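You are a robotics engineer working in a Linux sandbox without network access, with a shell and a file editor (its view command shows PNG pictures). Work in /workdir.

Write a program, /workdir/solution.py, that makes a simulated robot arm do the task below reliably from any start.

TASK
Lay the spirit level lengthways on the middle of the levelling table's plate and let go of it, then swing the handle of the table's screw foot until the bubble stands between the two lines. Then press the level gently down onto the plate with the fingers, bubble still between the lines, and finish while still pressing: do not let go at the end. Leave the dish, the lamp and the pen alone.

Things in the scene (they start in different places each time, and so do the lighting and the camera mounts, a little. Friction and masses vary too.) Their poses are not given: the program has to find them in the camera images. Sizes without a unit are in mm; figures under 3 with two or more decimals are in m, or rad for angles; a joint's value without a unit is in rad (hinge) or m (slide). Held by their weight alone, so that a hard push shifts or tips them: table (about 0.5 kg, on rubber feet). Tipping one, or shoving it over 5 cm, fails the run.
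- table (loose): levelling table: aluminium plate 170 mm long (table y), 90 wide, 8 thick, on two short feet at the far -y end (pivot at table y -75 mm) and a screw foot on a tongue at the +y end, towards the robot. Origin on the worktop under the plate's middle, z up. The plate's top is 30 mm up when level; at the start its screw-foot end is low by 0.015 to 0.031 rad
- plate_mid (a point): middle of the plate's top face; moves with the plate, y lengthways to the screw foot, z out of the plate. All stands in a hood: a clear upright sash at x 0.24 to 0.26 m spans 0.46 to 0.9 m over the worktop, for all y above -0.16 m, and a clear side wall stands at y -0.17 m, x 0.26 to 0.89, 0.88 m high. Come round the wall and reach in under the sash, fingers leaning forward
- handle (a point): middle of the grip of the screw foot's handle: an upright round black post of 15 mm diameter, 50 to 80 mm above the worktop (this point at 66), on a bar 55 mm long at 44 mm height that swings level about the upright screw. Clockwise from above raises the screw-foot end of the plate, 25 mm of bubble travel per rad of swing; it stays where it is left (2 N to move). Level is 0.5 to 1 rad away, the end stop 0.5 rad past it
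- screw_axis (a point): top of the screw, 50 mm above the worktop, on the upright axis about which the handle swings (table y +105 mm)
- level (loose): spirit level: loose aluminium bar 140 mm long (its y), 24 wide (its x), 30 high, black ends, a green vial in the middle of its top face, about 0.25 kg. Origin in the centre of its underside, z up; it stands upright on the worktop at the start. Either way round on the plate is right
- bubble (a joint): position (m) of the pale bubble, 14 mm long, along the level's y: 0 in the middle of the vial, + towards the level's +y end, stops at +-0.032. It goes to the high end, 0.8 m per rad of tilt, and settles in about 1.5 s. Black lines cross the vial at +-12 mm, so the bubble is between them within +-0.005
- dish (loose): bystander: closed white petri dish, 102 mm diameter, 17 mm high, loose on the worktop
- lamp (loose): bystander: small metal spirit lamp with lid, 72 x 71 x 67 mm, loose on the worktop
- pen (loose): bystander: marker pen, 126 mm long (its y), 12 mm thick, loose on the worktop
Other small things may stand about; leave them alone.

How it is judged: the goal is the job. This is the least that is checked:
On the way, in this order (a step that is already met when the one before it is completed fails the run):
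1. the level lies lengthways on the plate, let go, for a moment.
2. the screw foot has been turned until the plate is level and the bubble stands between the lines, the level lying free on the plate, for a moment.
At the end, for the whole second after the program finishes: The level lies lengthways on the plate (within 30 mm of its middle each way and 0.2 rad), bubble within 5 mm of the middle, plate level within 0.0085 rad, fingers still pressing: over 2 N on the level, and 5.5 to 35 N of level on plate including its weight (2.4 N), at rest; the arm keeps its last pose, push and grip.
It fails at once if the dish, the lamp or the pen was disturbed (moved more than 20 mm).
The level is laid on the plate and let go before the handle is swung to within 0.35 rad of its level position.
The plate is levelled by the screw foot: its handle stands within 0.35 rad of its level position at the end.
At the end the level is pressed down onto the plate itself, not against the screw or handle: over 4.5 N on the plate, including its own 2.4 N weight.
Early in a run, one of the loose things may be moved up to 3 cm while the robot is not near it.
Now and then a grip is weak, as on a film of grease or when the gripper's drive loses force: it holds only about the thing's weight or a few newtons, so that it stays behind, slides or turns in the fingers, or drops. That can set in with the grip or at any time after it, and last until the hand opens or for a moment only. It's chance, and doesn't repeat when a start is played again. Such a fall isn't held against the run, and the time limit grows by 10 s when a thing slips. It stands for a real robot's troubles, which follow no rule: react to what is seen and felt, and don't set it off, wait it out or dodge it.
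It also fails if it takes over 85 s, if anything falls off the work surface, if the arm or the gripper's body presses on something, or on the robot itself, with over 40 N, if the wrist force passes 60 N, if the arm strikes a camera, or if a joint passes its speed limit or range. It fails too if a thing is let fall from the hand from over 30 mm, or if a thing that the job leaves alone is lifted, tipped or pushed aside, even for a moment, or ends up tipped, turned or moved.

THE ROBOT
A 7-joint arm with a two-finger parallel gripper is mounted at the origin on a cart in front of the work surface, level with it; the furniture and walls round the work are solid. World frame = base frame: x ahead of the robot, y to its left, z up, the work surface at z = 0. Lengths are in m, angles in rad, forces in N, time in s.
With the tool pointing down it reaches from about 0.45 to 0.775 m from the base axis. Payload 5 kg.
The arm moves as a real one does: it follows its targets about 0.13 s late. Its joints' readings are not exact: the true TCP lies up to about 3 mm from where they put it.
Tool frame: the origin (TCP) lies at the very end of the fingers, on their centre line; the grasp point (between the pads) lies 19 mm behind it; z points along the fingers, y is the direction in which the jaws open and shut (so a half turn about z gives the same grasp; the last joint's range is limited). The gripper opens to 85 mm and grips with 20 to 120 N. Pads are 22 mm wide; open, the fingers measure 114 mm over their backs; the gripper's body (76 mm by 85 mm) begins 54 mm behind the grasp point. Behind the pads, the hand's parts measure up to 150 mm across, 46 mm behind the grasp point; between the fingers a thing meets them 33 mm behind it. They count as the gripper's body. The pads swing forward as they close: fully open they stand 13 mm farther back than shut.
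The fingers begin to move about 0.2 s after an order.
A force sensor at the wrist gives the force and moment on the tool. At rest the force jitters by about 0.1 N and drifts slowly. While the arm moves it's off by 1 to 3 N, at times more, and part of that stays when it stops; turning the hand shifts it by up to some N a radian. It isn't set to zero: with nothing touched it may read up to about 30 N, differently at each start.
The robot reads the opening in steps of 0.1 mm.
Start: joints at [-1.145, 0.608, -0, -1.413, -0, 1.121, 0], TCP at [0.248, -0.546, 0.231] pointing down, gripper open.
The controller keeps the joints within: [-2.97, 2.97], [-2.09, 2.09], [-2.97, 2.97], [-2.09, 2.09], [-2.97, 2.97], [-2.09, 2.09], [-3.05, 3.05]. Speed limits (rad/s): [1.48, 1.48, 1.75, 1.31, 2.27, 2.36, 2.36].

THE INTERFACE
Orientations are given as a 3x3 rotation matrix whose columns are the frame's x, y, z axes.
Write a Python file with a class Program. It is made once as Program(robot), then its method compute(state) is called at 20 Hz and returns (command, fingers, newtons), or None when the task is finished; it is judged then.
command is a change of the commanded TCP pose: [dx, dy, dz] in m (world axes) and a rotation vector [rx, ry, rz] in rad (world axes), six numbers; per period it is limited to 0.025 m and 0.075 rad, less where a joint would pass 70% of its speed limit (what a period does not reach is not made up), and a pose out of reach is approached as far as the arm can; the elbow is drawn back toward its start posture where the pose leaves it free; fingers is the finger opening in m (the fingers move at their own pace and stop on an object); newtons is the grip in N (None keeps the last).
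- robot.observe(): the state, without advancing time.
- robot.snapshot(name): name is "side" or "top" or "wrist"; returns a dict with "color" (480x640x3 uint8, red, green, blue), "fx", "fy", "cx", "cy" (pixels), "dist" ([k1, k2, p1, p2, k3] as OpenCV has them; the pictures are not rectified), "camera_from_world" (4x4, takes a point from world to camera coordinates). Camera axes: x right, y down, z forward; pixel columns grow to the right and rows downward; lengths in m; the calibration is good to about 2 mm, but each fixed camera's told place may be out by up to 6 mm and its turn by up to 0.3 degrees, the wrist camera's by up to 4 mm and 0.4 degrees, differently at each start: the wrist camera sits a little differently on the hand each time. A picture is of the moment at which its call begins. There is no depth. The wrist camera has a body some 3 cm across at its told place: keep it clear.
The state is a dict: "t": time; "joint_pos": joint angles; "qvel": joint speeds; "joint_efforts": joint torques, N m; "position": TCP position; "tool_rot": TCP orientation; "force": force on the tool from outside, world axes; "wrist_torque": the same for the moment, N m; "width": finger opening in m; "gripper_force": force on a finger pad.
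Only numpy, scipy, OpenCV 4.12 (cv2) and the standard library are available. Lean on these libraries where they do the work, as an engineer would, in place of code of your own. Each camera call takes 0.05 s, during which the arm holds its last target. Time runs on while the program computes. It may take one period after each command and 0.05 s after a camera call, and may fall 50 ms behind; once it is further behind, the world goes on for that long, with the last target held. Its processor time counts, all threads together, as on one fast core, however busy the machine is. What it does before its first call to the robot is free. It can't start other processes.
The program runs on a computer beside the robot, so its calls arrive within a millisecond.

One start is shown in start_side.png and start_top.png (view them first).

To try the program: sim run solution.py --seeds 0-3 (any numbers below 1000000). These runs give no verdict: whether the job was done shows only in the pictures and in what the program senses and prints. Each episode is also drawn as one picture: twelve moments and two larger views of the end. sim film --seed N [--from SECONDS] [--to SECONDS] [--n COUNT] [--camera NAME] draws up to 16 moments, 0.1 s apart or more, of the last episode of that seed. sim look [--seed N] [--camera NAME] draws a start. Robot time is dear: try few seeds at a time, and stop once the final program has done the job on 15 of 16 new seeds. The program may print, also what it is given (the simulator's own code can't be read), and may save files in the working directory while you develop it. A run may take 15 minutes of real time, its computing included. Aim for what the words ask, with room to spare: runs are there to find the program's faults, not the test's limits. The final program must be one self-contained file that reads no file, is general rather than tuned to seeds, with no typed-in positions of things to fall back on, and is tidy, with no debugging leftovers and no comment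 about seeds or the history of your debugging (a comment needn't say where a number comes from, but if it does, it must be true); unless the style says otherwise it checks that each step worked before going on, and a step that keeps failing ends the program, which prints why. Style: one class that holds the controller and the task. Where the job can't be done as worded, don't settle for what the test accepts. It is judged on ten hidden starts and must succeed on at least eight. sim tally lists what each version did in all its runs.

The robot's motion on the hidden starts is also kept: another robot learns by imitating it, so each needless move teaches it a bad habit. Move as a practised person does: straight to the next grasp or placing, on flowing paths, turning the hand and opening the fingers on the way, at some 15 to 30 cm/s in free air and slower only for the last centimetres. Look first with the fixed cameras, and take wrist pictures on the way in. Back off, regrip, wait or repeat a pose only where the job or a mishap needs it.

```bash
cd /workdir; ls -la; sim --help; nproc; python3 -c "import cv2,scipy,numpy;print(cv2.__version__,scipy.__version__,numpy.__version__)"
```

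View /workdir/start_side.png

View /workdir/start_top.png

```text
total 968
drwxr-xr-x  3 agent agent   4096 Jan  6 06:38 .
drwxr-xr-x 23 root  root    4096 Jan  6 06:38 ..
drwxr-xr-x  2 agent agent   4096 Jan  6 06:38 pics
-rw-r--r--  1 agent agent 513280 Jan  1  1970 start_side.png
-rw-r--r--  1 agent agent 459702 Jan  1  1970 start_top.png
usage: sim [-h] {run,look,film,tally} ...

positional arguments:
  {run,look,film,tally}

options:
  -h, --help            show this help message and exit
4
4.12.0 1.16.1 2.3.5
```

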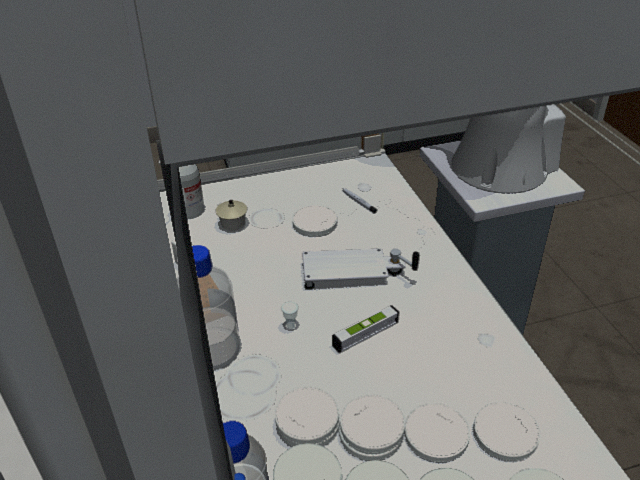

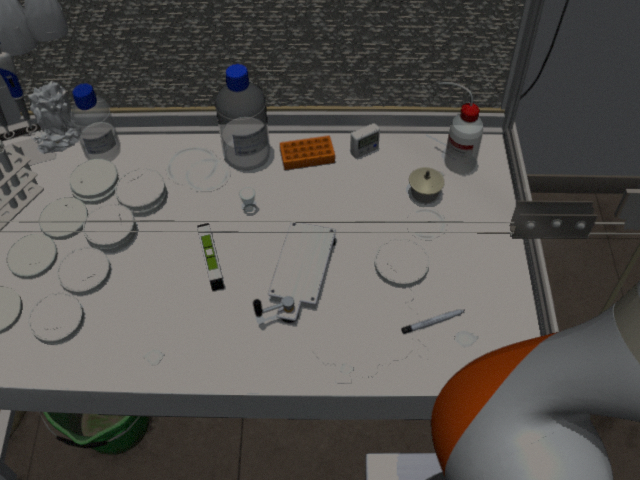

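```bash
cd /workdir; for c in run look film tally; do sim $c --help; done; ls pics; cat > probe.py <<'E'
import numpy as np, cv2, pickle, os
np.set_printoptions(precision=4,suppress=True)
class Program:
    def __init__(s,robot):
        s.r=robot
    def compute(s,st):
        print(st)
        d={n:s.r.snapshot(n) for n in ("side","top","wrist")}
        for n,v in d.items():
            print(n,{k:x for k,x in v.items() if k!='color'}); print(np.linalg.inv(v['camera_from_world']))
        d['st']=st
        os.makedirs('data',exist_ok=True)
        k=int(abs(st['force'][0])*1e6)
        pickle.dump(d,open(f'data/start_{k}.pkl','wb'))
        print('saved',k)
        return None
E
sim run probe.py --seeds 0
```

```text
usage: sim run [-h] [--seeds SEEDS] [--film] program

positional arguments:
  program

options:
  -h, --help     show this help message and exit
  --seeds SEEDS
  --film
usage: sim look [-h] [--seed SEED] [--camera CAMERA]

options:
  -h, --help       show this help message and exit
  --seed SEED
  --camera CAMERA
usage: sim film [-h] [--seed SEED] [--from START] [--to STOP] [--n N]
                [--camera CAMERA]

options:
  -h, --help       show this help message and exit
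  --seed SEED
  --from START
  --to STOP
  --n N
  --camera CAMERA
usage: sim tally [-h] [program]

positional arguments:
  program

options:
  -h, --help  show this help message and exit
seed 0: ran (1.45 s)
  peaks (forces smoothed over 0.04 s; joint_speed as a share of its limit): {'wrist_N': 0.03, 'joint_speed': 0.0}
  printed:
    {'t': 0.0, 'joint_pos': array([-1.145 ,  0.6078,  0.    , -1.4132, -0.    ,  1.1206,  0.    ]), 'qvel': array([-0.0032, -0.0016, -0.0028, -0.0002,  0.0016,  0.0049,  0.0007]), 'joint_efforts': array([ -0.0051, -58.1874,  -0.5106,  23.9168,  -0.6424,  -0.0065,
             0.005 ]), 'position': array([ 0.2478, -0.5464,  0.2313]), 'tool_rot': array([[ 0.413 , -0.9107,  0.    ],
           [-0.9107, -0.413 , -0.    ],
           [ 0.    , -0.    , -1.    ]]), 'force': array([ 2.9779,  5.7098, -9.563 ]), 'wrist_torque': array([ 0.1787, -0.0124,  0.045 ]), 'gripper_force': 0.0, 'width': 0.085426}
    side {'fx': 656.8901503016735, 'fy': 656.8901503016735, 'cx': 322.2619190045429, 'cy': 233.43171756430243, 'dist': array([-0.0269,  0.    ,  0.    ,  0.    ,  0.    ]), 'camera_from_world': array([[-0.955 ,  0.2965, -0.0097,  0.4383],
           [ 0.1854,  0.571 , -0.7998, -0.1645],
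           [-0.2316, -0.7656, -0.6002,  1.6566],
           [ 0.    ,  0.    ,  0.    ,  1.    ]])}
    [[-0.955   0.1854 -0.2316  0.8328]
     [ 0.2965  0.571  -0.7656  1.2322]
     [-0.0097 -0.7998 -0.6002  0.867 ]
     [ 0.      0.      0.      1.    ]]
    top {'fx': 722.0888256935576, 'fy': 722.0888256935576, 'cx': 327.7755477801255, 'cy': 240.43113589428037, 'dist': array([-0.1948,  0.    ,  0.    ,  0.    ,  0.    ]), 'camera_from_world': array([[ 0.0281, -0.9996,  0.0036,  0.2281],
           [-0.8002, -0.0246, -0.5992,  0.485 ],
           [ 0.5991,  0.014 , -0.8006,  1.0404],
           [ 0.    ,  0.    ,  0.    ,  1.    ]])}
    [[ 0.0281 -0.8002  0.5991 -0.2417]
     [-0.9996 -0.0246  0.014   0.2254]
     [ 0.0036 -0.5992 -0.8006  1.1227]
     [ 0.      0.      0.      1.    ]]
    wrist {'fx': 368.8415150315632, 'fy': 368.8415150315632, 'cx': 322.409013384438, 'cy': 242.21092968156555, 'dist': array([-0.0539,  0.    ,  0.    ,  0.    ,  0.    ]), 'camera_from_world': array([[-0.9106, -0.4133, -0.0005,  0.0005],
           [-0.3952,  0.8704,  0.2938,  0.5371],
           [-0.121 ,  0.2677, -0.9559,  0.5557],
           [ 0.    ,  0.    ,  0.    ,  1.    ]])}
    [[-0.9106 -0.3952 -0.121   0.28  ]
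     [-0.4133  0.8704  0.2677 -0.616 ]
     [-0.0005  0.2938 -0.9559  0.3734]
     [ 0.      0.      0.      1.    ]]
    saved 2977925
1 run
```

```bash
cd /workdir; sim run probe.py --seeds 1-7 | grep -E "seed|saved"; ls -la pics data; sim look --seed 0 --camera foo; sim look --seed 0
```

```text
seed 1: ran (1.45 s)
    saved 846478
seed 2: ran (1.45 s)
    saved 222774
seed 3: ran (1.45 s)
    saved 2698042
seed 4: ran (1.45 s)
    saved 6728248
seed 5: ran (1.45 s)
    saved 1300858
seed 6: ran (1.45 s)
    saved 2974819
seed 7: ran (1.45 s)
    saved 1598677
data:
total 21640
drwxr-xr-x 2 agent agent    4096 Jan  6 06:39 .
drwxr-xr-x 4 agent agent    4096 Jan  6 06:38 ..
-rw-r--r-- 1 agent agent 2766684 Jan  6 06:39 start_1300858.pkl
-rw-r--r-- 1 agent agent 2766684 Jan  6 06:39 start_1598677.pkl
-rw-r--r-- 1 agent agent 2766684 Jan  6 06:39 start_222774.pkl
-rw-r--r-- 1 agent agent 2766684 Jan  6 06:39 start_2698042.pkl
-rw-r--r-- 1 agent agent 2766684 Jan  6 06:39 start_2974819.pkl
-rw-r--r-- 1 agent agent 2766684 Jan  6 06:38 start_2977925.pkl
-rw-r--r-- 1 agent agent 2766684 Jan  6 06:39 start_6728248.pkl
-rw-r--r-- 1 agent agent 2766684 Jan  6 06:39 start_846478.pkl

pics:
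total 8
drwxr-xr-x 2 agent agent 4096 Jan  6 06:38 .
drwxr-xr-x 4 agent agent 4096 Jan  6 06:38 ..
picture: /workdir/pics/look_2.png
refused: cameras: side, top, wrist
```

```bash
cd /workdir; i=0; for k in 2977925 846478 222774 2698042 6728248 1300858 2974819 1598677; do mv data/start_$k.pkl data/s$i.pkl; i=$((i+1)); done
cat > mont.py <<'E'
import pickle,cv2,numpy as np
for cam,(x0,x1,y0,y1) in (('top',(120,520,140,400)),('side',(170,570,150,410))):
    ims=[]
    for i in range(8):
        d=pickle.load(open(f'data/s{i}.pkl','rb'))
        ims.append(cv2.resize(d[cam]['color'][y0:y1,x0:x1,::-1],None,fx=1.6,fy=1.6,interpolation=cv2.INTER_CUBIC))
        print(cam,np.linalg.inv(d[cam]['camera_from_world'])[:3,3].round(3),d[cam]['fx'])
    ims.append(d['wrist']['color'][:416,:,::-1])
    cv2.imwrite(f'pics/m_{cam}.png',np.vstack([np.hstack(ims[i:i+3]) for i in (0,3,6)]))
E
python3 mont.py; sim film --seed 0 --n 2
```

View /workdir/pics/look_2.png

View /workdir/pics/m_top.png

View /workdir/pics/m_side.png

```text
top [-0.242  0.225  1.123] 722.0888256935576
top [-0.242  0.215  1.118] 722.0888256935576
top [-0.256  0.207  1.147] 722.0888256935576
top [-0.24   0.207  1.142] 722.0888256935576
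top [-0.24   0.213  1.115] 722.0888256935576
top [-0.265  0.213  1.145] 722.0888256935576
top [-0.258  0.194  1.146] 722.0888256935576
top [-0.241  0.224  1.115] 722.0888256935576
side [0.833 1.232 0.867] 656.8901503016735
side [0.85  1.237 0.89 ] 656.8901503016735
side [0.855 1.232 0.885] 656.8901503016735
side [0.832 1.23  0.882] 656.8901503016735
side [0.839 1.239 0.891] 656.8901503016735
side [0.861 1.227 0.876] 656.8901503016735
side [0.836 1.227 0.891] 656.8901503016735
side [0.835 1.213 0.861] 656.8901503016735
picture: /workdir/pics/part_0_0.png
```

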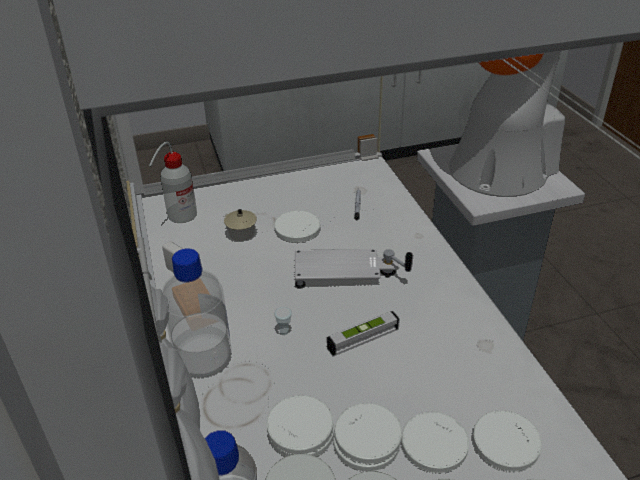

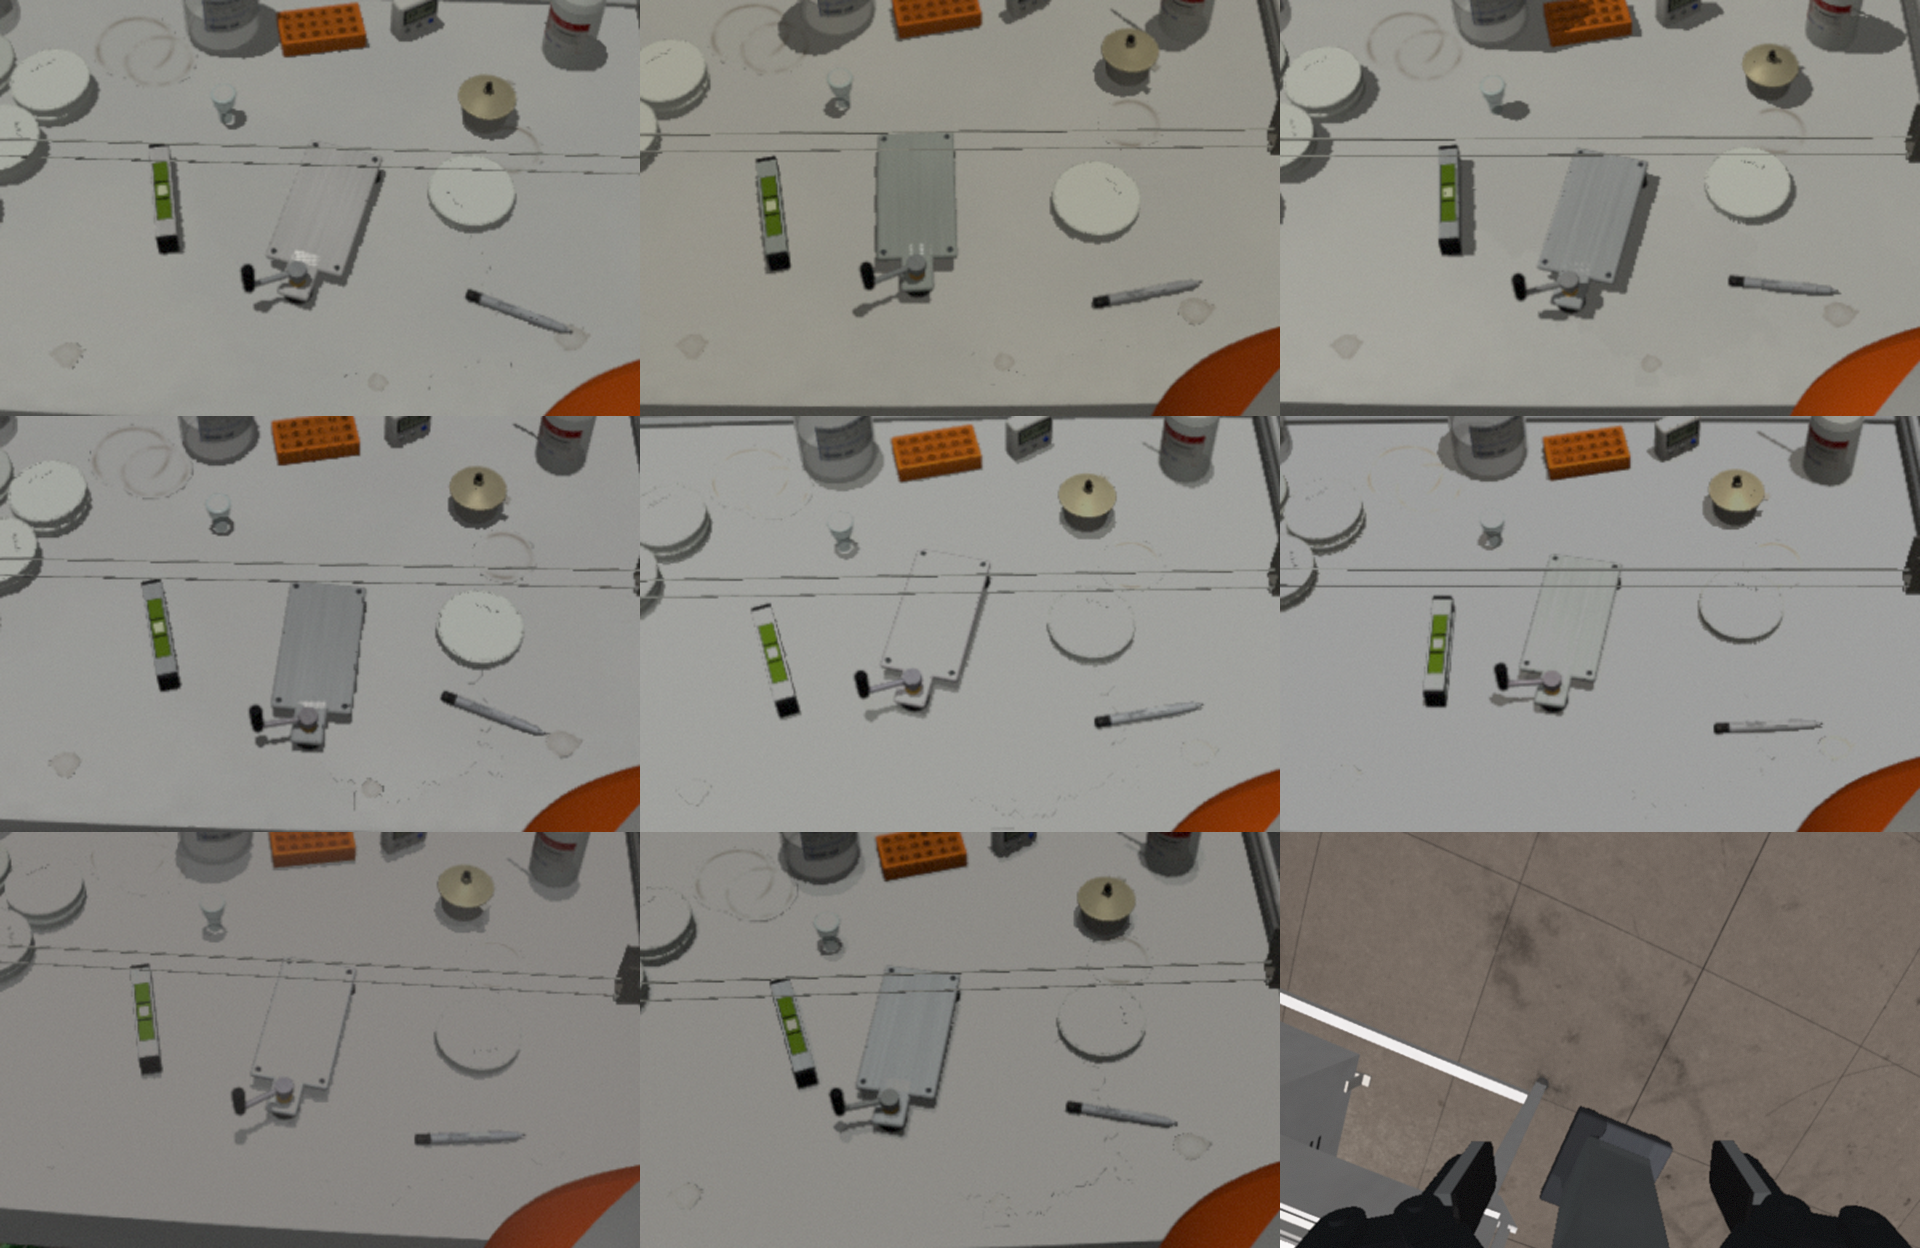

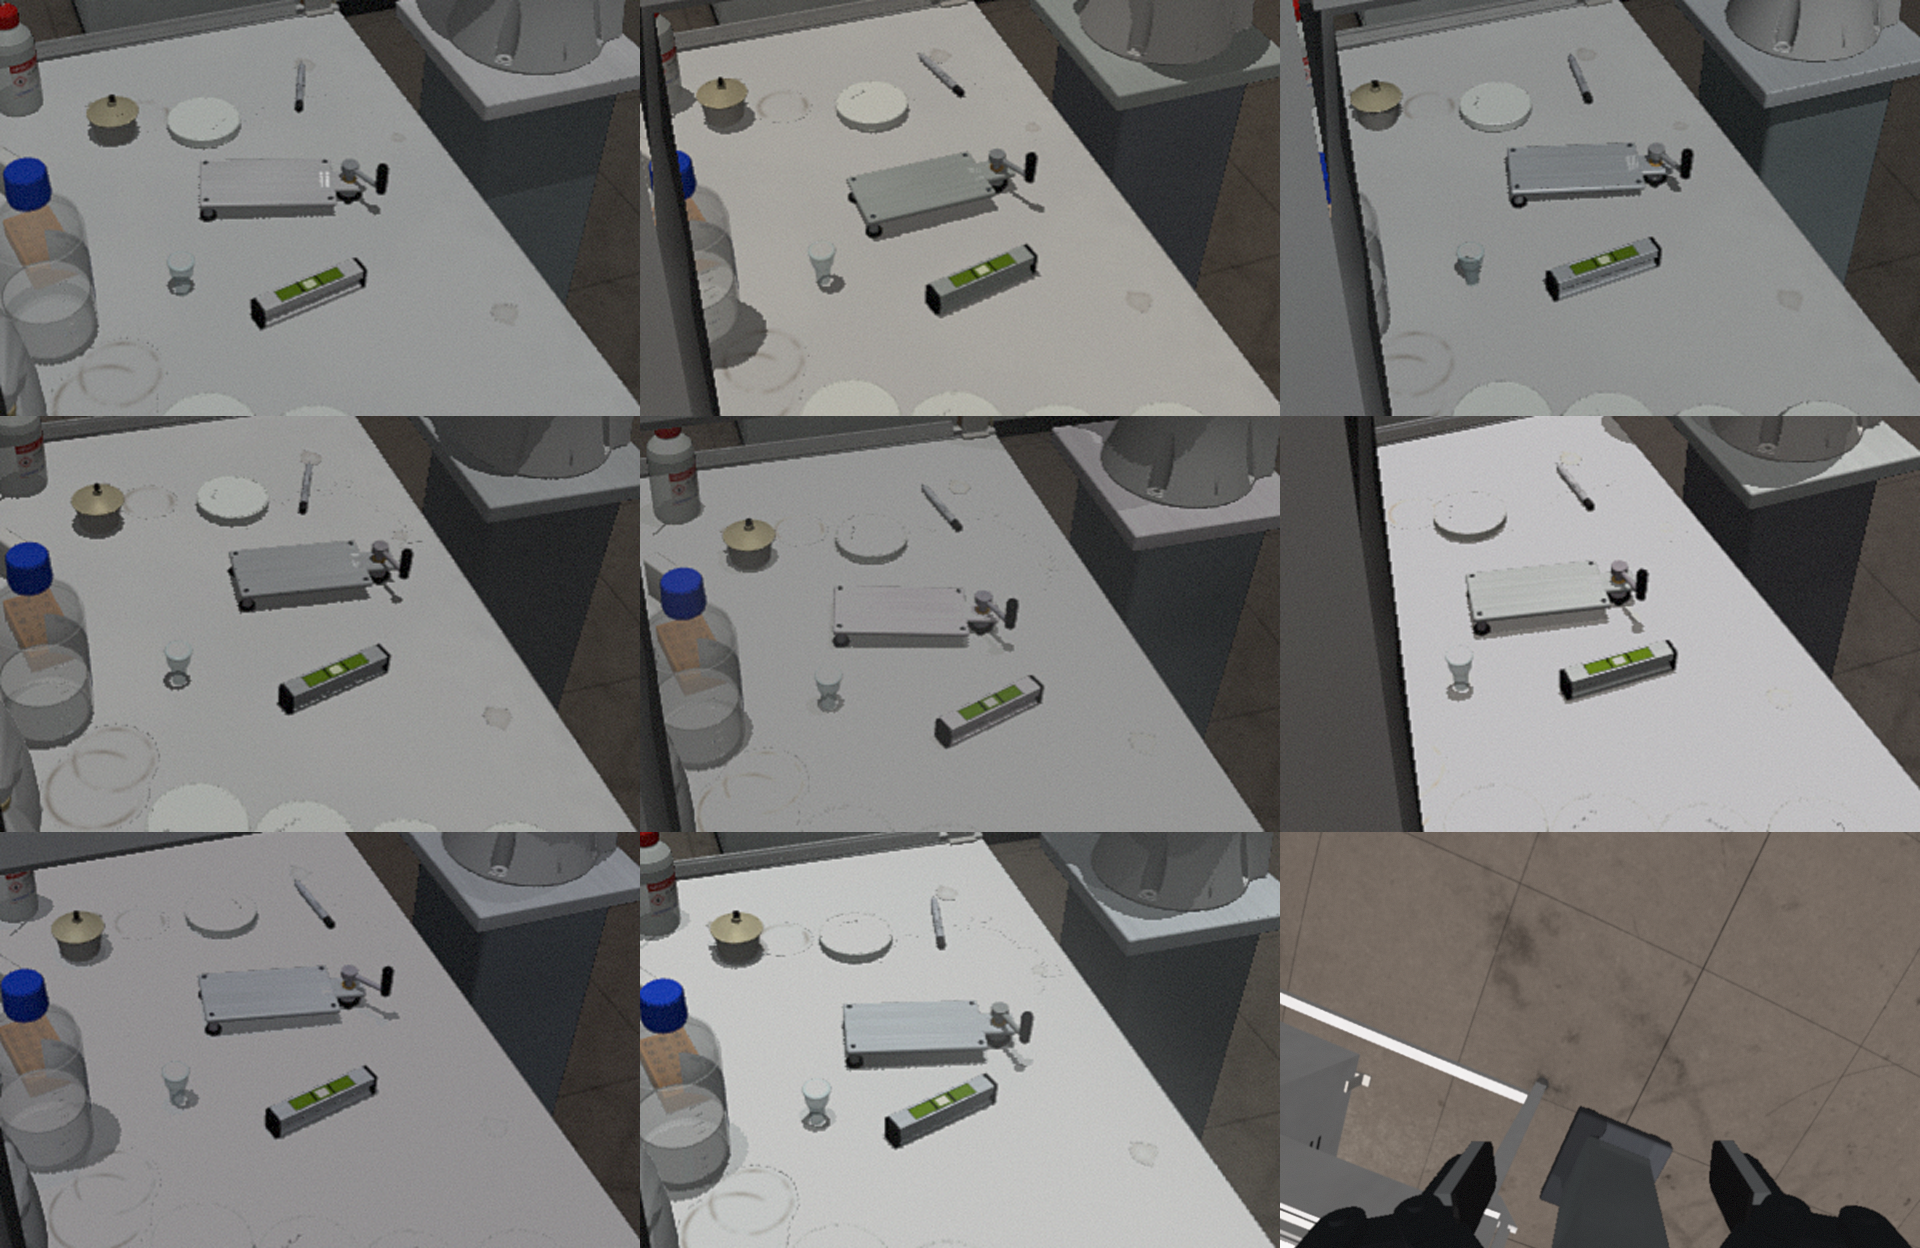

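```bash
cd /workdir; cat > util.py <<'E'
import pickle,cv2,numpy as np
def proj(s,P):
    T=s['camera_from_world'];Q=P@T[:3,:3].T+T[:3,3];x=Q[...,:2]/Q[...,2:]
    r2=(x**2).sum(-1,keepdims=True);x=x*(1+s['dist'][0]*r2)
    return x*[s['fx'],s['fy']]+[s['cx'],s['cy']]
def rect(s,z,x0,x1,y0,y1,res):
    X,Y=np.meshgrid(np.arange(x1,x0,-res),np.arange(y1,y0,-res),indexing='ij')
    u=proj(s,np.stack([X,Y,np.full_like(X,z)],-1)).astype(np.float32)
    return cv2.remap(s['color'],u[...,0],u[...,1],cv2.INTER_CUBIC)
E
cat > r.py <<'E'
from util import *
ims=[]
for i in (0,1,6,7):
    d=pickle.load(open(f'data/s{i}.pkl','rb'))
    row=[]
    for c in('top','side'):
        im=rect(d[c],0.028,0.3,0.8,0.1,0.6,0.001)[:500,:500,::-1].copy()
        for k in range(0,500,100):
            im[k,::4]=(0,0,255);im[::4,k]=(0,0,255)
        row.append(im)
    ims.append(np.vstack(row))
cv2.imwrite('pics/r.png',np.hstack(ims))
E
python3 r.py
```

View /workdir/pics/r.png

View /workdir/pics/part_0_0.png

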